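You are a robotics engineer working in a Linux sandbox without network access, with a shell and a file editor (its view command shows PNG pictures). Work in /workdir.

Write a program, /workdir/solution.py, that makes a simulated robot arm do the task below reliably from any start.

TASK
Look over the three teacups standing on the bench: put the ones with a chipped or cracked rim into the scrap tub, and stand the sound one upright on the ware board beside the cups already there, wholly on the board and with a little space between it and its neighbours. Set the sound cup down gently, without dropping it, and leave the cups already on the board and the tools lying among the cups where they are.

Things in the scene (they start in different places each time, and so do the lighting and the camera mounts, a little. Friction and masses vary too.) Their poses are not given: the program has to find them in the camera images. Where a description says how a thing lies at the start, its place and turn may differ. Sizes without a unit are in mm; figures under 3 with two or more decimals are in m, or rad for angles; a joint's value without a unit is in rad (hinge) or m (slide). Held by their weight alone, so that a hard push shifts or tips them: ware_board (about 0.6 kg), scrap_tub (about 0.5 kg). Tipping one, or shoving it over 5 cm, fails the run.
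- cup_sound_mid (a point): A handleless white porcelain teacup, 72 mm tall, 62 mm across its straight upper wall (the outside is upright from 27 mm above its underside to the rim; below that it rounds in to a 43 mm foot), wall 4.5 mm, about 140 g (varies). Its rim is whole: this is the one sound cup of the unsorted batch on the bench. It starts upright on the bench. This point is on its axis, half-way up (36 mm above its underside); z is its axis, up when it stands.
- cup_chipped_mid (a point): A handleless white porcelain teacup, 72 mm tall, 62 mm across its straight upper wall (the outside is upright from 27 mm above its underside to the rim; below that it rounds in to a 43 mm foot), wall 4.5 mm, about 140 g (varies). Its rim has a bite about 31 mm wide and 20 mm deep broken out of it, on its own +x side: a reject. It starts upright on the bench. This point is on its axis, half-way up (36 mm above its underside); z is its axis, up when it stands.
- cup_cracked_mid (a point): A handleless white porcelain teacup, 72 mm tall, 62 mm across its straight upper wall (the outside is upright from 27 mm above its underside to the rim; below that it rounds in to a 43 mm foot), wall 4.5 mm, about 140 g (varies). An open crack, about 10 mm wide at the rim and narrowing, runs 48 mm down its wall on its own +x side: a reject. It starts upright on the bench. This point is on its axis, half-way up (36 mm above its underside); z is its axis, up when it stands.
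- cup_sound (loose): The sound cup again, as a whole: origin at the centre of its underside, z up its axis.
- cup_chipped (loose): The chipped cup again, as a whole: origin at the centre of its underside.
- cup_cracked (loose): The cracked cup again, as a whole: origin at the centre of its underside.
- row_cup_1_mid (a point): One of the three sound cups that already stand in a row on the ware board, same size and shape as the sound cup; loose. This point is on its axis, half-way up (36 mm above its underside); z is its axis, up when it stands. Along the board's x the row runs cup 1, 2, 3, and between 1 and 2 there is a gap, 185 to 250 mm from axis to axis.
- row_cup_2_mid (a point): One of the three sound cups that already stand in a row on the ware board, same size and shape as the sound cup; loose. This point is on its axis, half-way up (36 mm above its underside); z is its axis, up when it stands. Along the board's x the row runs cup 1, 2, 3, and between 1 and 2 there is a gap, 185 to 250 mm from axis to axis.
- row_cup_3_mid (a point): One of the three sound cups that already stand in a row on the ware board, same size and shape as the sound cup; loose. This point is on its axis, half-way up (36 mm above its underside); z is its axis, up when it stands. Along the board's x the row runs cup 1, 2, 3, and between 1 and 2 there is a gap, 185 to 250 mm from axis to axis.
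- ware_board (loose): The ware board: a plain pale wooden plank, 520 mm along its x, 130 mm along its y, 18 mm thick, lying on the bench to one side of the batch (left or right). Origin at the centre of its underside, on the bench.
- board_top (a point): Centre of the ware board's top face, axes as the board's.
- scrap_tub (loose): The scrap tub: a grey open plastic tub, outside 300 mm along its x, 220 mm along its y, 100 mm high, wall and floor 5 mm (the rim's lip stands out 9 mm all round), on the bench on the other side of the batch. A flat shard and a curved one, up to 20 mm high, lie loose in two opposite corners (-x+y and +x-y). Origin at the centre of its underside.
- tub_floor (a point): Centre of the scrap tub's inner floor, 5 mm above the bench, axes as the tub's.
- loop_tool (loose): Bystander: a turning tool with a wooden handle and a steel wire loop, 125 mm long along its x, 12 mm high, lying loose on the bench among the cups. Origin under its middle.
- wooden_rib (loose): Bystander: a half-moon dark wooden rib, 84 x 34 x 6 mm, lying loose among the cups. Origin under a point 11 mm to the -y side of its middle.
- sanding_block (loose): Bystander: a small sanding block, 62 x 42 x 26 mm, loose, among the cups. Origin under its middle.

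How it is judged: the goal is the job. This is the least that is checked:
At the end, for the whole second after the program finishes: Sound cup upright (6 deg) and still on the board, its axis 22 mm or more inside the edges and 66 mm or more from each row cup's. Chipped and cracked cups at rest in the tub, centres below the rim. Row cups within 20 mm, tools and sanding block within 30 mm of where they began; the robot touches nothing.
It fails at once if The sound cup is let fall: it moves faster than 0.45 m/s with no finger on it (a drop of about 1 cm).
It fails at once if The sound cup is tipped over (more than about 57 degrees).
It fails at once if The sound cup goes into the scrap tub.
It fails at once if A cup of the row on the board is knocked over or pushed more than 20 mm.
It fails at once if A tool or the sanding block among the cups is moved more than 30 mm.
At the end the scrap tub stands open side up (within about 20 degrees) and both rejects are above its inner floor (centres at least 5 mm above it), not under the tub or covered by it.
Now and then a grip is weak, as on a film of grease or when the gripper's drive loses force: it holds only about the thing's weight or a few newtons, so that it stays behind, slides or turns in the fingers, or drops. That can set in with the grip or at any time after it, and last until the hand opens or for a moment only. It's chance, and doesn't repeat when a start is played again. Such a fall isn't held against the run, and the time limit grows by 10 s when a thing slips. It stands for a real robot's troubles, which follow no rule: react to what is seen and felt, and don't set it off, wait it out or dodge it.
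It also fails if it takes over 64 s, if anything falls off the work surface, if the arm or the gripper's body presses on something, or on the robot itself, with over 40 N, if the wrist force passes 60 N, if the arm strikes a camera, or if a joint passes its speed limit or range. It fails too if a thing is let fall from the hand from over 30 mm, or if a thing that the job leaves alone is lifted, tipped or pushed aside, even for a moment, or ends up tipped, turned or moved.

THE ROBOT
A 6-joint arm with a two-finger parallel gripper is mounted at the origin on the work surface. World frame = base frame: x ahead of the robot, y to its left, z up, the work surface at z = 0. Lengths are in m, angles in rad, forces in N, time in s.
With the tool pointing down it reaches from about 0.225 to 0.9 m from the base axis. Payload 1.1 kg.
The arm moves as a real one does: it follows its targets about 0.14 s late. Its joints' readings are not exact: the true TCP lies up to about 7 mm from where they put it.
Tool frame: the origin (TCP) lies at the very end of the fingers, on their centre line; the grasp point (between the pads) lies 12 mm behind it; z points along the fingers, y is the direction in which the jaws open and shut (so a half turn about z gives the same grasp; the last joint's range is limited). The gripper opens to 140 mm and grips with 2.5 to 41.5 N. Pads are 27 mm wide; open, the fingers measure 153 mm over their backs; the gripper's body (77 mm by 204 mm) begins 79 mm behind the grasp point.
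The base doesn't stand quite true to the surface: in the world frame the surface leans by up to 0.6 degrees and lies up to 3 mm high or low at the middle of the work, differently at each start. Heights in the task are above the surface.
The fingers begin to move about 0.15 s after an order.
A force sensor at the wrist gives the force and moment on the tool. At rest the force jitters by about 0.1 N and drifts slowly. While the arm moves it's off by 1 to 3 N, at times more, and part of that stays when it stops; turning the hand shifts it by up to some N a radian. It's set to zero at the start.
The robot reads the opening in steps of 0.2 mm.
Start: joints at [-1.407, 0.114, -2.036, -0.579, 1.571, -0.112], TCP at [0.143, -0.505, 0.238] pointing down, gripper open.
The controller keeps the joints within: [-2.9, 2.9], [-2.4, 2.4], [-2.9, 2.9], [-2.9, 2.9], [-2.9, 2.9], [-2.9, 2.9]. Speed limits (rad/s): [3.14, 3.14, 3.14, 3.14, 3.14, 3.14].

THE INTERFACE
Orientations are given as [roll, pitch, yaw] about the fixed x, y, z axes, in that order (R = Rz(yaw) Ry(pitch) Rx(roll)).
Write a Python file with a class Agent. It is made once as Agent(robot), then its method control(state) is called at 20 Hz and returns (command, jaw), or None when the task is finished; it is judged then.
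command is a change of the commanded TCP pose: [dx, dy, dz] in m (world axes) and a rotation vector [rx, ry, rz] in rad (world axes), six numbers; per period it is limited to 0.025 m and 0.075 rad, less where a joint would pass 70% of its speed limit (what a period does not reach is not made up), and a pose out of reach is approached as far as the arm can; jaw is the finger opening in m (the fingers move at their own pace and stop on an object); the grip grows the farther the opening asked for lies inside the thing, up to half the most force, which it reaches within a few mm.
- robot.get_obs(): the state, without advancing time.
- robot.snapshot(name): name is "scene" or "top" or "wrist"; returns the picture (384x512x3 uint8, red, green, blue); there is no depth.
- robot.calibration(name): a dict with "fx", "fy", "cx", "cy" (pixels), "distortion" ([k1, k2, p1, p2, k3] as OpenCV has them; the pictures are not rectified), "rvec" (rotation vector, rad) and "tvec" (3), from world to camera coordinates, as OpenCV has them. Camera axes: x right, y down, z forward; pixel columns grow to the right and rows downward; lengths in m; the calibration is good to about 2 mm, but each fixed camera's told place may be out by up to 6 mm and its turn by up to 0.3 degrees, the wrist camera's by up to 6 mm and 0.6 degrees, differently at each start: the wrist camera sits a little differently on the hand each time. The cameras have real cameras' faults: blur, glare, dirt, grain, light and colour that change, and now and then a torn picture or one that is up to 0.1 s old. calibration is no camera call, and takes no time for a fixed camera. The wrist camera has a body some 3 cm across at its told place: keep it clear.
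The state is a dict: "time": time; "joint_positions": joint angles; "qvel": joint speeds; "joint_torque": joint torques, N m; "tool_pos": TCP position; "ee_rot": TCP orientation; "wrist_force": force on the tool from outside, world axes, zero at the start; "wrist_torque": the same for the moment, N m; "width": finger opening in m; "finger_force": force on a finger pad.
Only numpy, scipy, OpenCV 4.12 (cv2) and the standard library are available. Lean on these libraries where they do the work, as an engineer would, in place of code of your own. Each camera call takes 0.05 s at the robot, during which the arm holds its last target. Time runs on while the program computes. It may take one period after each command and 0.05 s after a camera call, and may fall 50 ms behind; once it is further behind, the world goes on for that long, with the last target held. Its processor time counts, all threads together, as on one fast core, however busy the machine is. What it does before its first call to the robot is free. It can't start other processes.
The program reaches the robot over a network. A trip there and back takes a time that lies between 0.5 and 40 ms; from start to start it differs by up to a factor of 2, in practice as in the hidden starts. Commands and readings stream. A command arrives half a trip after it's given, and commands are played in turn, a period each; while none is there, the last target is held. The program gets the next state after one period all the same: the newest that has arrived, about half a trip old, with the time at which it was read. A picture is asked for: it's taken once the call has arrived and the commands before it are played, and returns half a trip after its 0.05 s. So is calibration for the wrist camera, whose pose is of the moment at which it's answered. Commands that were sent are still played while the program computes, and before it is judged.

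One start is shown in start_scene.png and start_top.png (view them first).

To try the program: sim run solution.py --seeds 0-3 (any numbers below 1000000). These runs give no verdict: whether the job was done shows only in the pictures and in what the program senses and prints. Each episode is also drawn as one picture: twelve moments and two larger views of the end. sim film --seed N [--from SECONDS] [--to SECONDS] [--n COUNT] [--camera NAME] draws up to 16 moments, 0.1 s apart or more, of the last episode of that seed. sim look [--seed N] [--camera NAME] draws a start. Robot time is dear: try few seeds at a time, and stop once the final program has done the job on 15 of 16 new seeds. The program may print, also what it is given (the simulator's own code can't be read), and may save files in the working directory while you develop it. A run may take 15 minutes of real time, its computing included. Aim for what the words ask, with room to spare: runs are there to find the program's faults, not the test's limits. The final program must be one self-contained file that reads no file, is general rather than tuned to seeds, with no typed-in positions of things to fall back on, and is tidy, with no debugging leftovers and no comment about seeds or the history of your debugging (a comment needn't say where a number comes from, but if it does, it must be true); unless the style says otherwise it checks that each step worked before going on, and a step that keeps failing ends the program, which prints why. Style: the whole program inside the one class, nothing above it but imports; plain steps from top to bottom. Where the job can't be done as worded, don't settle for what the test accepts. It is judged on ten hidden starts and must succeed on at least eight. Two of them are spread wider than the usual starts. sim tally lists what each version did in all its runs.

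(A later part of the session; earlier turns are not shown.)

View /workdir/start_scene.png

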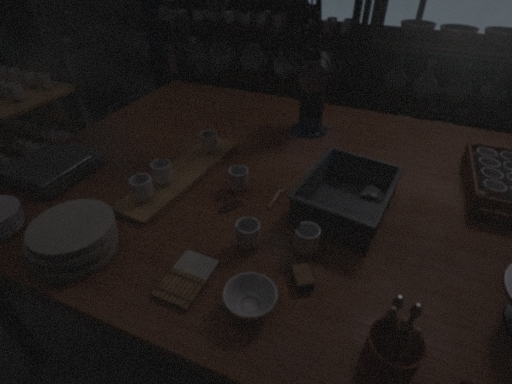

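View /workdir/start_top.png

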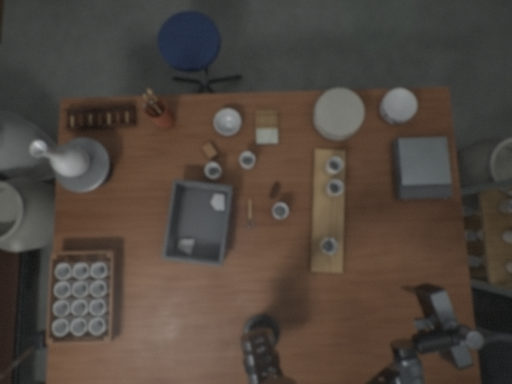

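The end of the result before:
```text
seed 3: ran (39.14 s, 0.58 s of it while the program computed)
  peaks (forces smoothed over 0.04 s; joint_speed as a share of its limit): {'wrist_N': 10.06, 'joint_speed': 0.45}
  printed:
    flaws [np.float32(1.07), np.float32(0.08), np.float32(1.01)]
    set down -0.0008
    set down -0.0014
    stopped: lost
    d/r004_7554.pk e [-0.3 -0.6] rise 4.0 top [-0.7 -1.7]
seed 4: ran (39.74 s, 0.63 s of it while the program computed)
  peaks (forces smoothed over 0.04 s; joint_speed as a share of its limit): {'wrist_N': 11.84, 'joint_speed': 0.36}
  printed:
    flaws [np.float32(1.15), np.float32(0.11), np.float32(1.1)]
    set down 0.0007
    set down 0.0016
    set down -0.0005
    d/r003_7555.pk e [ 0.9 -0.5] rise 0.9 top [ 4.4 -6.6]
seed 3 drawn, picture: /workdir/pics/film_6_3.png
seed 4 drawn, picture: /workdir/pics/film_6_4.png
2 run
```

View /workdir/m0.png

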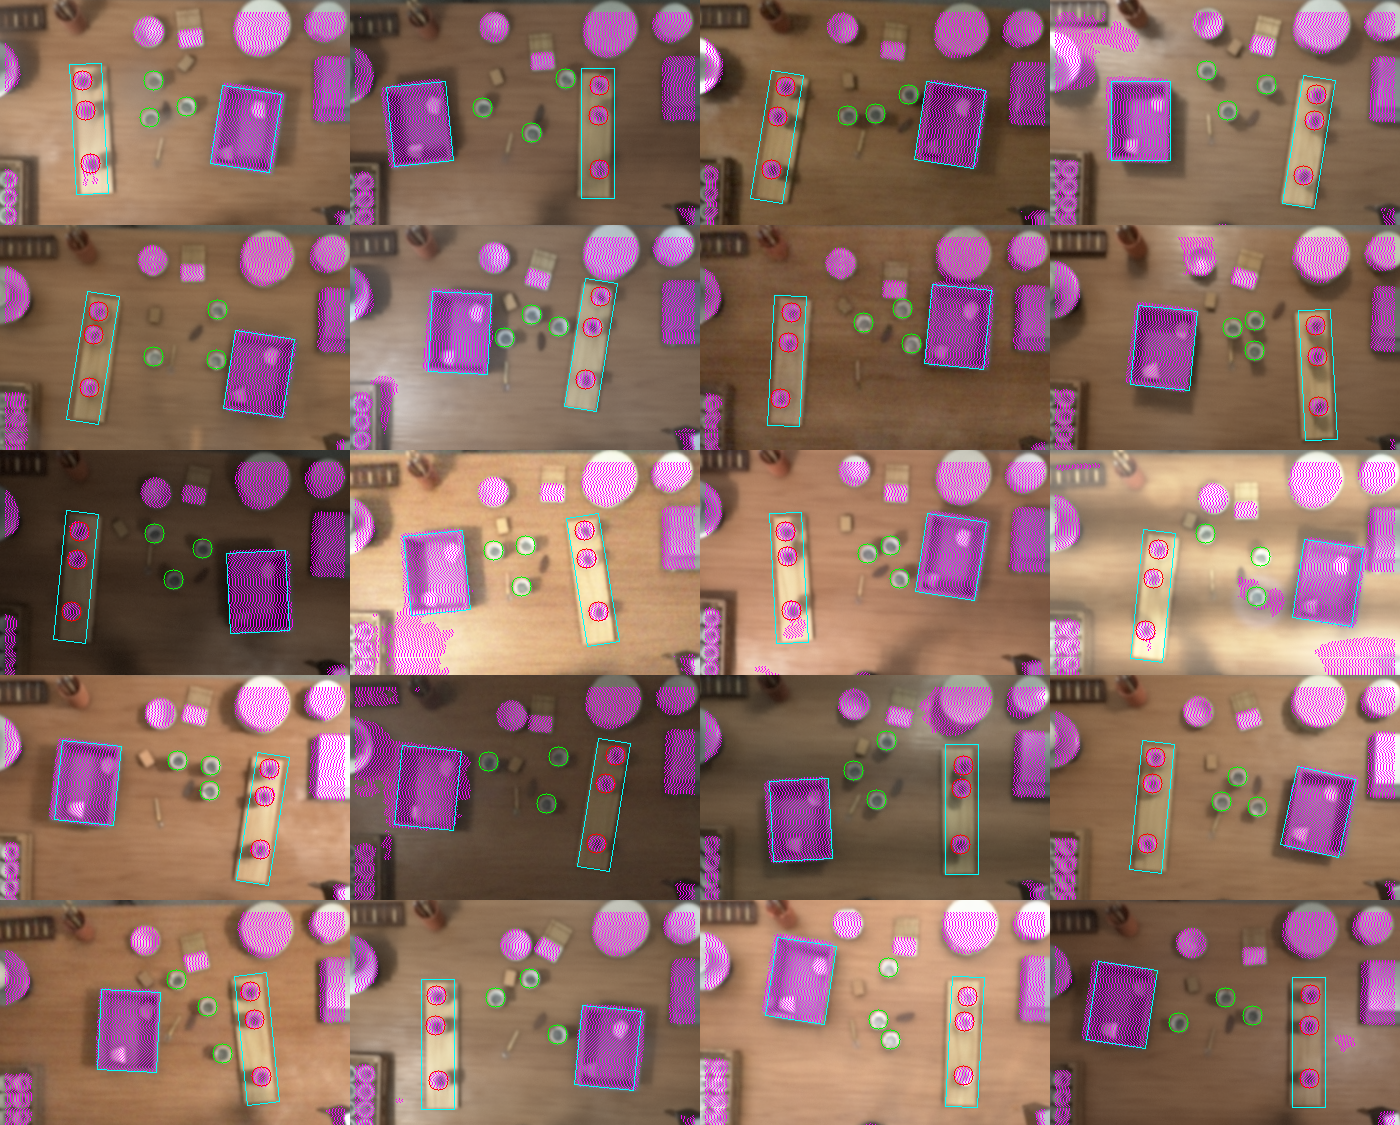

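```bash
cd /workdir; cat > show.py <<'E'
import pickle,sys,numpy as np,cv2,glob
np.set_printoptions(precision=4,suppress=True,linewidth=200)
D=pickle.load(open(glob.glob(f'd/{sys.argv[1]}*')[0],'rb'))
if len(sys.argv)>3:
  for st,p,j,n in D['log']:
    if float(sys.argv[2])<st['time']<float(sys.argv[3]): print('%.2f'%st['time'],st['tool_pos'],'%.4f'%p[2],np.round(st['wrist_force'],1),np.round(st['wrist_torque'],2),j,'%.4f'%st['width'],round(st['finger_force'],1),n)
else:
  last=None
  for st,p,j,n in D['log']:
    n='/'.join(n.split('/')[:2])
    if n!=last: print('%.1f'%st['time'],n,end='; ')
    last=n
I=[]
for p in D['pics']:
    if p['n']=='wrist' and (p['by']!='sight' or len(sys.argv)==3):
        v=p['im'][...,::-1].copy(); cv2.putText(v,'%s %.1f'%(p['by'],p['st']['time']),(5,20),0,.6,(255,0,0),2); I.append(cv2.resize(v,(384,288)))
I+=[I[0]*0]*(-len(I)%4)
cv2.imwrite('m.png',np.vstack([np.hstack(I[i:i+4]) for i in range(0,len(I),4)]))
E
python3 show.py r004; python3 show.py r004 30 40
```

View /workdir/m.png

View /workdir/pics/film_6_3.png

```text
0.0 inspect_cups/move; 8.6 transfer/pick; 12.6 transfer/carry; 15.2 transfer/set_down; 19.1 transfer/pick; 23.4 transfer/carry; 26.6 transfer/set_down; 30.7 transfer/pick; 34.6 transfer/carry; 37.8 ; 30.04 [0.4272 0.3252 0.0492] 0.0810 [ 0.4  0.4 -0.6] [0.02 0.   0.  ] 0.09 0.0901 0.0 transfer/set_down/move
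30.09 [0.4266 0.3249 0.0535] 0.0950 [-0.2 -0.4 -1.1] [ 0.03  0.02 -0.02] 0.09 0.0901 0.0 transfer/set_down/move
30.14 [0.4265 0.3248 0.0604] 0.1067 [ 0.3  0.5 -0.8] [0.04 0.01 0.01] 0.09 0.0901 0.0 transfer/set_down/move
30.19 [0.4266 0.3249 0.0697] 0.1160 [-0.4 -1.3 -0.4] [ 0.03 -0.    0.01] 0.09 0.0901 0.0 transfer/set_down/move
30.24 [0.4269 0.325  0.0811] 0.1230 [-0.8 -0.9  1. ] [0.04 0.01 0.02] 0.09 0.0901 0.0 transfer/set_down/move
30.29 [0.4275 0.3254 0.0936] 0.1277 [-1.7 -1.2 -0.5] [0.03 0.01 0.01] 0.09 0.0901 0.0 transfer/set_down/move
30.34 [0.4281 0.3258 0.1054] 0.1300 [-0.8 -1.2  1.6] [0.03 0.   0.  ] 0.09 0.0901 0.0 transfer/set_down/move
30.39 [0.4286 0.3261 0.1153] 0.1300 [-0.6 -1.4  0.8] [0.04 0.01 0.  ] 0.09 0.0901 0.0 transfer/set_down/move/wait
30.44 [0.4288 0.3262 0.1228] 0.1300 [ 1.1 -1.2  0.9] [0.04 0.01 0.01] 0.09 0.0901 0.0 transfer/set_down/move/wait
30.49 [0.4289 0.3262 0.1277] 0.1300 [-0.2 -0.3  0. ] [ 0.04  0.02 -0.  ] 0.09 0.0901 0.0 transfer/set_down/move/wait
30.54 [0.4288 0.3262 0.1301] 0.1300 [ 0.3 -0.6  0.3] [0.02 0.01 0.01] 0.09 0.0901 0.0 transfer/set_down/move/wait
30.59 [0.4285 0.326  0.1305] 0.1300 [-0.2 -0.8  0.4] [ 0.03 -0.    0.  ] 0.09 0.0901 0.0 transfer/set_down/move/wait
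30.64 [0.4281 0.3257 0.1302] 0.1300 [-0.2 -0.6 -0.1] [ 0.03  0.04 -0.01] 0.09 0.0901 0.0 transfer/set_down/move/wait
30.69 [0.4279 0.3256 0.13  ] 0.1300 [-0.1 -0.  -0. ] [ 0.03  0.02 -0.  ] 0.14 0.0901 0.0 transfer/pick/move
30.83 [0.4281 0.3257 0.1301] 0.1299 [-0.3 -0.1  0.2] [0.03 0.02 0.02] 0.14 0.0901 0.0 transfer/pick/move
30.88 [0.4281 0.3257 0.1301] 0.1297 [-0.3  0.1  0.1] [0.06 0.05 0.01] 0.14 0.0901 0.0 transfer/pick/move
30.93 [0.4287 0.3246 0.1301] 0.1295 [-0.1  0.9 -0. ] [ 0.11  0.03 -0.01] 0.14 0.0901 0.0 transfer/pick/move
30.98 [0.43   0.3205 0.1298] 0.1293 [-1.   0.9  0.2] [ 0.13  0.04 -0.  ] 0.14 0.0925 0.0 transfer/pick/move
31.03 [0.4324 0.3131 0.1296] 0.1290 [0.  1.6 1.3] [ 0.12  0.05 -0.  ] 0.14 0.1004 0.0 transfer/pick/move
31.08 [0.4358 0.3021 0.1294] 0.1288 [0.2 0.2 0.3] [0.13 0.04 0.  ] 0.14 0.1101 0.0 transfer/pick/move
31.13 [0.4404 0.2876 0.1293] 0.1285 [-0.6  1.4  1.5] [ 0.14  0.03 -0.01] 0.14 0.1208 0.0 transfer/pick/move
31.18 [0.4462 0.2698 0.1292] 0.1282 [-1.5  2.1  0.9] [0.09 0.02 0.01] 0.14 0.1313 0.0 transfer/pick/move
31.23 [0.4525 0.2498 0.129 ] 0.1279 [-1.6  1.9  0.2] [0.07 0.   0.  ] 0.14 0.1366 0.0 transfer/pick/move
31.28 [0.4592 0.2286 0.1289] 0.1276 [-0.1  1.8  0.2] [0.06 0.02 0.  ] 0.14 0.1386 0.0 transfer/pick/move
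31.33 [0.466  0.207  0.1287] 0.1274 [ 2.4 -0.4 -1.5] [0.04 0.01 0.  ] 0.14 0.1392 0.0 transfer/pick/move
31.38 [0.4728 0.1851 0.1285] 0.1271 [ 2.   1.1 -1.4] [ 0.03  0.01 -0.01] 0.14 0.1396 0.0 transfer/pick/move
31.43 [0.4795 0.1632 0.1282] 0.1268 [1.8 0.6 0.1] [ 0.03  0.01 -0.  ] 0.14 0.1396 0.0 transfer/pick/move
31.48 [0.4863 0.1413 0.1281] 0.1265 [-0.2  1.4 -0.7] [0.05 0.   0.  ] 0.14 0.1396 0.0 transfer/pick/move
31.53 [0.4926 0.1194 0.1278] 0.1263 [ 0.1  2.1 -0.3] [ 0.02  0.01 -0.01] 0.14 0.1396 0.0 transfer/pick/move
31.58 [0.4991 0.0975 0.1276] 0.1260 [ 0.3 -1.2  1.1] [0.02 0.01 0.01] 0.14 0.1396 0.0 transfer/pick/move
31.63 [0.506  0.0756 0.1275] 0.1257 [0.6 0.9 0.1] [ 0.03  0.01 -0.01] 0.14 0.1396 0.0 transfer/pick/move
31.68 [0.5128 0.0538 0.1273] 0.1255 [ 0.2  1.  -0.2] [ 0.03  0.01 -0.01] 0.14 0.1396 0.0 transfer/pick/move
31.73 [0.5195 0.0319 0.127 ] 0.1253 [-0.4 -1.1 -0.8] [ 0.01  0.   -0.  ] 0.14 0.1396 0.0 transfer/pick/move
31.78 [0.5261 0.0103 0.1267] 0.1251 [-0.7 -0.6 -1.3] [-0.01  0.01 -0.  ] 0.14 0.1396 0.0 transfer/pick/move
31.83 [ 0.5323 -0.01    0.1264] 0.1250 [ 0.8  0.2 -3.1] [-0.03 -0.02  0.01] 0.14 0.1396 0.0 transfer/pick/move
31.88 [ 0.5376 -0.0278  0.1261] 0.1250 [-0.3 -1.1 -1.9] [-0.06 -0.01 -0.  ] 0.14 0.1396 0.0 transfer/pick/move
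31.93 [ 0.5419 -0.0425  0.1258] 0.1250 [-0.3 -2.2 -1.7] [-0.07 -0.04  0.01] 0.14 0.1396 0.0 transfer/pick/move/wait
31.98 [ 0.545  -0.0538  0.1255] 0.1250 [-0.5 -2.2  0.8] [-0.07 -0.04 -0.01] 0.14 0.1396 0.0 transfer/pick/move/wait
32.03 [ 0.5471 -0.0613  0.1253] 0.1250 [ 0.3 -2.8  0.1] [-0.06 -0.04 -0.  ] 0.14 0.1396 0.0 transfer/pick/move/wait
32.08 [ 0.5482 -0.0653  0.1252] 0.1250 [-0.1 -1.5 -0.6] [-0.05 -0.02  0.02] 0.14 0.1396 0.0 transfer/pick/move/wait
32.13 [ 0.5487 -0.067   0.1252] 0.1250 [-0.2 -0.9  0.2] [-0.    0.01  0.01] 0.14 0.1396 0.0 transfer/pick/move/wait
32.18 [ 0.5489 -0.0674  0.1253] 0.1250 [-0.4 -0.1 -0.2] [ 0.03  0.01 -0.  ] 0.14 0.1396 0.0 transfer/pick/move/wait
32.23 [ 0.549  -0.0674  0.1254] 0.1246 [-0.1 -0.1 -0.4] [0.02 0.01 0.01] 0.09 0.1396 0.0 transfer/pick/move
32.37 [ 0.5493 -0.0675  0.1256] 0.1238 [-0.4 -0.4 -0.2] [ 0.03  0.01 -0.  ] 0.09 0.1396 0.0 transfer/pick/move
32.42 [ 0.5494 -0.0675  0.1257] 0.1226 [-0.2 -0.2  0.1] [ 0.02  0.01 -0.01] 0.09 0.1396 0.0 transfer/pick/move
32.47 [ 0.5494 -0.0668  0.1257] 0.1210 [-0.5 -1.   0.3] [-0.05 -0.01  0.01] 0.09 0.1396 0.0 transfer/pick/move
32.52 [ 0.5494 -0.0641  0.1254] 0.1190 [-0.1 -1.7 -0.5] [-0.05 -0.02  0.01] 0.09 0.1372 0.0 transfer/pick/move
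32.57 [ 0.5489 -0.0586  0.1244] 0.1174 [ 0.9 -2.2 -0.3] [-0.06 -0.01 -0.  ] 0.09 0.1293 0.0 transfer/pick/move
32.62 [ 0.5476 -0.0504  0.1228] 0.1162 [ 0.6 -2.5 -0.4] [-0.04 -0.02  0.01] 0.09 0.1194 0.0 transfer/pick/move
32.67 [ 0.5459 -0.0397  0.1208] 0.1154 [ 0.9 -0.9  0.7] [0.01 0.   0.01] 0.09 0.1089 0.0 transfer/pick/move
32.72 [ 0.5441 -0.0285  0.119 ] 0.1150 [0.2 0.5 0.3] [ 0.07 -0.   -0.01] 0.09 0.0984 0.0 transfer/pick/move
32.77 [ 0.5425 -0.0184  0.1174] 0.1150 [-0.2  1.3  0.3] [0.09 0.01 0.01] 0.09 0.0929 0.0 transfer/pick/move/wait
32.82 [ 0.5413 -0.0103  0.1163] 0.1150 [-0.6  1.2  1. ] [ 0.1  0.  -0. ] 0.09 0.0911 0.0 transfer/pick/move/wait
32.87 [ 0.5405 -0.0048  0.1157] 0.1150 [-1.3  0.5 -0.7] [ 0.11  0.02 -0.01] 0.09 0.0903 0.0 transfer/pick/move/wait
32.92 [ 0.5401 -0.0018  0.1154] 0.1150 [-0.5  0.   0.1] [0.09 0.   0.  ] 0.09 0.0901 0.0 transfer/pick/move/wait
32.97 [ 0.5401 -0.0005  0.1153] 0.1150 [-0.2 -0.5 -0.3] [0.05 0.01 0.01] 0.09 0.0901 0.0 transfer/pick/move/wait
33.02 [ 0.5401 -0.0002  0.1153] 0.1132 [-0.5 -0.1  0.1] [ 0.05  0.   -0.01] 0.09 0.0901 0.0 transfer/pick/move
33.07 [ 0.5401 -0.0002  0.1153] 0.1096 [-0.1 -0.  -0. ] [ 0.03 -0.01 -0.01] 0.09 0.0901 0.0 transfer/pick/move
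33.12 [ 0.5402 -0.0002  0.1154] 0.1041 [-0.3 -0.   0.2] [0.04 0.01 0.01] 0.09 0.0901 0.0 transfer/pick/move
33.17 [ 0.5405 -0.0002  0.1153] 0.0969 [-0.3 -0.   0.5] [ 0.03 -0.   -0.01] 0.09 0.0901 0.0 transfer/pick/move
33.22 [ 0.5409 -0.0003  0.1139] 0.0878 [-0.9 -0.3  0.1] [0.03 0.   0.  ] 0.09 0.0901 0.0 transfer/pick/move
33.27 [ 0.5412 -0.0003  0.1105] 0.0787 [ 0.1 -0.3  1. ] [ 0.03  0.01 -0.  ] 0.09 0.0901 0.0 transfer/pick/move
33.32 [ 0.5412 -0.0003  0.1049] 0.0696 [-0.5 -2.1  2.4] [ 0.02  0.   -0.01] 0.09 0.0901 0.0 transfer/pick/move
33.37 [ 0.5411 -0.0003  0.0975] 0.0606 [ 0.6 -1.2  1.1] [ 0.02 -0.    0.01] 0.09 0.0901 0.0 transfer/pick/move
33.42 [ 0.5409 -0.0003  0.089 ] 0.0533 [ 0.5 -0.8 -0.1] [0.03 0.01 0.01] 0.09 0.0901 0.0 transfer/pick/move
33.47 [ 0.5406 -0.0003  0.0799] 0.0479 [-0.1 -1.1  1.1] [ 0.04  0.   -0.  ] 0.09 0.0901 0.0 transfer/pick/move
33.52 [ 0.5403 -0.0002  0.0707] 0.0442 [ 0.1 -0.7  1.9] [ 0.03 -0.01  0.01] 0.09 0.0901 0.0 transfer/pick/move
33.57 [ 0.5399 -0.0002  0.0621] 0.0424 [ 1.1 -1.2  1.2] [ 0.03 -0.01  0.  ] 0.09 0.0901 0.0 transfer/pick/move
33.62 [ 0.5394 -0.0002  0.0547] 0.0424 [ 1.   0.  -0.6] [ 0.02  0.01 -0.  ] 0.09 0.0901 0.0 transfer/pick/move/wait
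33.67 [ 0.5391 -0.0001  0.0489] 0.0424 [ 1.   0.2 -1.5] [0.02 0.01 0.01] 0.09 0.0901 0.0 transfer/pick/move/wait
33.72 [ 0.5389 -0.0001  0.0451] 0.0424 [ 0.8  0.5 -0.6] [0.02 0.   0.  ] 0.09 0.0901 0.0 transfer/pick/move/wait
33.77 [ 0.5391 -0.0001  0.0433] 0.0424 [ 0.2 -0.4 -0.4] [ 0.03  0.   -0.01] 0.09 0.0901 0.0 transfer/pick/move/wait
33.82 [ 0.5395 -0.0002  0.043 ] 0.0424 [-0.3  0.2 -0.3] [ 0.03  0.   -0.  ] 0.09 0.0901 0.0 transfer/pick/move/wait
33.87 [ 0.5399 -0.0002  0.0432] 0.0424 [-0.2  0.2  0.1] [ 0.03 -0.   -0.  ] 0.068 0.0901 0.0 transfer/pick/set_jaw/wait
33.92 [ 0.54   -0.0002  0.0433] 0.0424 [ 0.  -0.  -0.3] [ 0.04  0.02 -0.01] 0.068 0.0901 0.0 transfer/pick/set_jaw/wait
33.97 [ 0.5401 -0.0002  0.0434] 0.0424 [-0.1 -0.1 -0.1] [0.03 0.01 0.01] 0.068 0.0901 0.0 transfer/pick/set_jaw/wait
34.02 [ 0.5401 -0.0003  0.0434] 0.0424 [-0.2 -0.3 -0.1] [ 0.02  0.   -0.  ] 0.068 0.0901 0.0 transfer/pick/set_jaw/wait
34.07 [ 0.5401 -0.0003  0.0434] 0.0424 [-0.2 -0.3  0. ] [ 0.02 -0.    0.01] 0.068 0.0875 0.0 transfer/pick/set_jaw/wait
34.12 [ 0.5401 -0.0002  0.0434] 0.0424 [-0.1 -0.2  0.1] [ 0.03  0.01 -0.01] 0.068 0.0796 0.0 transfer/pick/set_jaw/wait
34.17 [ 0.5402 -0.0002  0.0434] 0.0424 [-0.3 -0.3  0. ] [ 0.02 -0.    0.01] 0.068 0.0723 0.0 transfer/pick/set_jaw/wait
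34.22 [ 0.5402 -0.0001  0.0434] 0.0424 [-0.2 -0.1 -0.1] [0.03 0.   0.  ] 0.068 0.0695 0.0 transfer/pick/set_jaw/wait
34.27 [ 0.5402 -0.0001  0.0434] 0.0424 [ 0.2 -0.2  0. ] [0.04 0.01 0.02] 0.068 0.0685 0.0 transfer/pick/set_jaw/wait
34.32 [ 0.5402 -0.      0.0434] 0.0424 [ 0.  -0.  -0.1] [ 0.03  0.02 -0.  ] 0.045 0.0681 0.0 transfer/pick/set_jaw/wait
34.37 [ 0.5401 -0.      0.0434] 0.0424 [-0.1 -0.2 -0.1] [0.04 0.01 0.01] 0.045 0.0681 0.0 transfer/pick/set_jaw/wait
34.42 [0.5401 0.     0.0433] 0.0424 [-0.1  0.1 -0.3] [0.05 0.01 0.01] 0.045 0.0681 0.0 transfer/pick/set_jaw/wait
34.47 [0.54   0.     0.0432] 0.0424 [-0.2  0.   0.1] [ 0.02  0.01 -0.01] 0.045 0.0679 0.0 transfer/pick/set_jaw/wait
34.52 [0.54   0.     0.0431] 0.0424 [-0.2  0.  -0. ] [ 0.02 -0.01  0.01] 0.045 0.0655 0.0 transfer/pick/set_jaw/wait
34.57 [0.5401 0.     0.0431] 0.0424 [-0.1 -0.1  0.2] [ 0.03 -0.06  0.01] 0.045 0.0628 20.7 transfer/pick/set_jaw/wait
34.62 [0.5401 0.     0.0431] 0.0450 [-0.3  0.   0.4] [0.04 0.04 0.01] 0.045 0.0628 20.7 transfer/carry/move
34.76 [ 0.5401 -0.      0.0431] 0.0500 [-0.2 -0.2  0. ] [0.02 0.04 0.  ] 0.045 0.0620 12.1 transfer/carry/move
34.81 [ 0.5401 -0.      0.0431] 0.0577 [-0.1 -0.   0.1] [ 0.02 -0.01  0.01] 0.045 0.0620 11.4 transfer/carry/move
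34.86 [0.5396 0.     0.0434] 0.0678 [ 0.4  0.2 -1.6] [ 0.03 -0.08  0.  ] 0.045 0.0620 11.3 transfer/carry/move
34.91 [0.5385 0.0002 0.0453] 0.0806 [ 0.4  0.4 -1.2] [ 0.02 -0.06 -0.01] 0.045 0.0620 11.3 transfer/carry/move
34.96 [0.5376 0.0003 0.0497] 0.0907 [ 0.   0.5 -1.4] [ 0.02 -0.    0.01] 0.045 0.0620 11.3 transfer/carry/move
35.01 [0.5374 0.0003 0.0572] 0.0984 [ 0.3  1.4 -2.9] [ 0.03 -0.03 -0.  ] 0.045 0.0620 11.3 transfer/carry/move
35.06 [0.5376 0.0003 0.0671] 0.1035 [-1.4  1.  -1.8] [ 0.05  0.04 -0.  ] 0.045 0.0618 11.3 transfer/carry/move
35.11 [0.5385 0.0002 0.0782] 0.1060 [ 0.5 -0.4  0.5] [ 0.03 -0.01 -0.01] 0.045 0.0544 0.0 transfer/carry/move
35.16 [0.5397 0.     0.0888] 0.1060 [-0.9 -0.9  1.1] [0.02 0.   0.  ] 0.045 0.0483 0.0 transfer/carry/move
35.30 [ 0.5407 -0.0001  0.1053] 0.1060 [-0.   0.3  1.4] [0.01 0.01 0.  ] 0.045 0.0451 0.0 transfer/carry/move
35.35 [ 0.5403 -0.      0.1062] 0.1060 [ 0.7 -0.1  0.6] [ 0.02 -0.    0.01] 0.045 0.0451 0.0 transfer/carry/move
35.40 [ 0.5398 -0.0001  0.1062] 0.1060 [0.1 0.7 0.1] [ 0.06 -0.   -0.01] 0.045 0.0449 0.0 transfer/carry/move
35.45 [ 0.539  -0.0013  0.106 ] 0.1060 [-0.   0.7 -0.4] [ 0.07 -0.03 -0.01] 0.045 0.0449 0.0 transfer/carry/move
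35.50 [ 0.537  -0.0037  0.1056] 0.1060 [-0.6  0.4  0.2] [ 0.06 -0.04  0.01] 0.045 0.0449 0.0 transfer/carry/move
35.55 [ 0.5342 -0.0074  0.1053] 0.1060 [-1.   1.7  1. ] [ 0.07 -0.03  0.01] 0.045 0.0449 0.0 transfer/carry/move
35.60 [ 0.5311 -0.0124  0.1052] 0.1060 [-1.3 -0.   0.3] [ 0.06 -0.02  0.  ] 0.045 0.0449 0.0 transfer/carry/move
35.65 [ 0.5272 -0.0185  0.1052] 0.1060 [0.3 0.4 0.4] [ 0.06 -0.03  0.01] 0.045 0.0449 0.0 transfer/carry/move
35.70 [ 0.5228 -0.0255  0.1052] 0.1060 [ 1.2 -0.3  0.1] [ 0.05 -0.01 -0.01] 0.045 0.0449 0.0 transfer/carry/move
35.75 [ 0.5182 -0.0328  0.1053] 0.1060 [ 1.  -1.3 -0.2] [ 0.02 -0.01  0.01] 0.045 0.0449 0.0 transfer/carry/move
35.80 [ 0.5135 -0.0402  0.1053] 0.1060 [ 0.6 -1.   0.3] [ 0.02  0.   -0.01] 0.045 0.0449 0.0 transfer/carry/move
35.85 [ 0.5088 -0.0478  0.1054] 0.1060 [-1.2 -1.4 -1. ] [ 0.03  0.01 -0.01] 0.045 0.0449 0.0 transfer/carry/move
35.90 [ 0.504  -0.0553  0.1054] 0.1060 [-0.1  0.9 -0.8] [ 0.03 -0.01  0.01] 0.045 0.0449 0.0 transfer/carry/move
35.95 [ 0.4993 -0.0629  0.1054] 0.1060 [-1.1  1.8  2.2] [ 0.03 -0.    0.01] 0.045 0.0449 0.0 transfer/carry/move
36.00 [ 0.4945 -0.0704  0.1055] 0.1060 [1.1 1.  1.6] [ 0.02 -0.    0.01] 0.045 0.0449 0.0 transfer/carry/move
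36.05 [ 0.4897 -0.078   0.1055] 0.1060 [-0.1 -0.3  1. ] [ 0.02 -0.01 -0.01] 0.045 0.0449 0.0 transfer/carry/move
36.10 [ 0.4849 -0.0855  0.1055] 0.1060 [0.4 3.1 0.7] [ 0.03 -0.    0.02] 0.045 0.0449 0.0 transfer/carry/move
36.15 [ 0.4802 -0.093   0.1055] 0.1060 [0.1 0.3 0. ] [ 0.03 -0.   -0.  ] 0.045 0.0449 0.0 transfer/carry/move
36.20 [ 0.4754 -0.1006  0.1055] 0.1060 [0.1 1.5 1.2] [ 0.02 -0.01  0.  ] 0.045 0.0449 0.0 transfer/carry/move
36.25 [ 0.4706 -0.1081  0.1055] 0.1060 [0.1 1.4 0.5] [ 0.03 -0.01  0.  ] 0.045 0.0449 0.0 transfer/carry/move
36.30 [ 0.4659 -0.1157  0.1055] 0.1060 [1.6 1.  0.9] [ 0.03 -0.   -0.01] 0.045 0.0449 0.0 transfer/carry/move
36.35 [ 0.4611 -0.1232  0.1055] 0.1060 [ 0.3 -0.5  0.2] [ 0.03 -0.01  0.  ] 0.045 0.0449 0.0 transfer/carry/move
36.40 [ 0.4563 -0.1307  0.1055] 0.1060 [ 0.4 -0.3 -2. ] [ 0.03 -0.01  0.02] 0.045 0.0449 0.0 transfer/carry/move
36.45 [ 0.4515 -0.1383  0.1055] 0.1060 [-1.  -2.   0.3] [ 0.03 -0.01  0.  ] 0.045 0.0449 0.0 transfer/carry/move
36.50 [ 0.4468 -0.1458  0.1056] 0.1060 [-1.2 -2.   1.1] [0.01 0.01 0.  ] 0.045 0.0449 0.0 transfer/carry/move
36.55 [ 0.442  -0.1534  0.1056] 0.1060 [-0.6  0.5 -0. ] [0.   0.01 0.01] 0.045 0.0449 0.0 transfer/carry/move
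36.60 [ 0.4373 -0.1608  0.1056] 0.1060 [-2.2  0.2  0.4] [-0.   -0.01  0.01] 0.045 0.0449 0.0 transfer/carry/move
36.65 [ 0.4329 -0.1677  0.1056] 0.1060 [-0.9  0.   0.7] [-0.01 -0.01 -0.01] 0.045 0.0449 0.0 transfer/carry/move
36.70 [ 0.429  -0.1738  0.1056] 0.1060 [-1.8  1.2  0.2] [-0.02  0.    0.01] 0.045 0.0449 0.0 transfer/carry/move
36.75 [ 0.4258 -0.1788  0.1056] 0.1060 [-0.6 -0.3 -0.4] [-0.    0.01 -0.  ] 0.045 0.0449 0.0 transfer/carry/move
36.80 [ 0.4234 -0.1826  0.1056] 0.1060 [-0.8  0.1 -0. ] [-0.03  0.01 -0.01] 0.045 0.0449 0.0 transfer/carry/move
36.85 [ 0.4217 -0.1854  0.1056] 0.1060 [-1.6  0.1 -0.2] [ 0.02  0.03 -0.02] 0.045 0.0449 0.0 transfer/carry/move
36.90 [ 0.4206 -0.1879  0.1056] 0.1060 [-0.2 -0.1  0.4] [ 0.03 -0.03  0.01] 0.045 0.0449 0.0 transfer/carry/move
36.95 [ 0.4195 -0.1911  0.1058] 0.1060 [ 0.3  0.8 -0.3] [ 0.08  0.   -0.  ] 0.045 0.0449 0.0 transfer/carry/move
37.00 [ 0.419  -0.1962  0.1062] 0.1060 [-1.   0.1  0.2] [ 0.09 -0.01 -0.  ] 0.045 0.0449 0.0 transfer/carry/move
37.05 [ 0.4185 -0.2036  0.1065] 0.1060 [-0.6 -0.8  0.3] [ 0.09 -0.02 -0.  ] 0.045 0.0449 0.0 transfer/carry/move
37.10 [ 0.4177 -0.2132  0.1067] 0.1060 [ 1.  -0.1  0.7] [ 0.09 -0.01  0.01] 0.045 0.0449 0.0 transfer/carry/move
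37.15 [ 0.4166 -0.2247  0.1067] 0.1060 [1.1 0.8 0.1] [ 0.06 -0.02 -0.01] 0.045 0.0449 0.0 transfer/carry/move
37.20 [ 0.4154 -0.2377  0.1067] 0.1060 [ 1.1  0.9 -0.6] [ 0.03 -0.01 -0.  ] 0.045 0.0449 0.0 transfer/carry/move
37.25 [ 0.414  -0.2514  0.1067] 0.1060 [ 0.8  1.7 -1.1] [ 0.03 -0.01 -0.  ] 0.045 0.0449 0.0 transfer/carry/move
37.30 [ 0.4126 -0.2654  0.1067] 0.1060 [0.6 1.8 0.9] [ 0.02 -0.01  0.01] 0.045 0.0449 0.0 transfer/carry/move
37.35 [ 0.4111 -0.2794  0.1066] 0.1060 [1.3 0.2 1.5] [-0.01 -0.   -0.01] 0.045 0.0449 0.0 transfer/carry/move
37.40 [ 0.4097 -0.2925  0.1066] 0.1060 [ 2.4 -0.2  1.1] [-0.03 -0.    0.01] 0.045 0.0449 0.0 transfer/carry/move
37.45 [ 0.4084 -0.3041  0.1065] 0.1060 [ 1.  -1.3  1.5] [-0.05 -0.01 -0.01] 0.045 0.0449 0.0 transfer/carry/move
37.50 [ 0.4073 -0.3135  0.1065] 0.1060 [ 0.9 -1.   1.1] [-0.05 -0.01  0.  ] 0.045 0.0449 0.0 transfer/carry/move/wait
37.55 [ 0.4063 -0.3206  0.1064] 0.1060 [ 0.6 -0.9  0. ] [-0.05 -0.01 -0.  ] 0.045 0.0449 0.0 transfer/carry/move/wait
37.60 [ 0.4057 -0.3254  0.1063] 0.1060 [-0.4 -1.4  0.3] [-0.06  0.02  0.01] 0.045 0.0449 0.0 transfer/carry/move/wait
37.65 [ 0.4054 -0.3279  0.1063] 0.1060 [ 0.6 -0.8  0.9] [-0.03  0.    0.01] 0.045 0.0449 0.0 transfer/carry/move/wait
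37.70 [ 0.4052 -0.3288  0.1063] 0.1060 [ 0.2 -0.4 -0.1] [-0.   -0.   -0.01] 0.045 0.0449 0.0 transfer/carry/move/wait
37.75 [ 0.4052 -0.3291  0.1064] 0.1060 [-0.1  0.  -0.1] [ 0.  0. -0.] 0.045 0.0449 0.0
```

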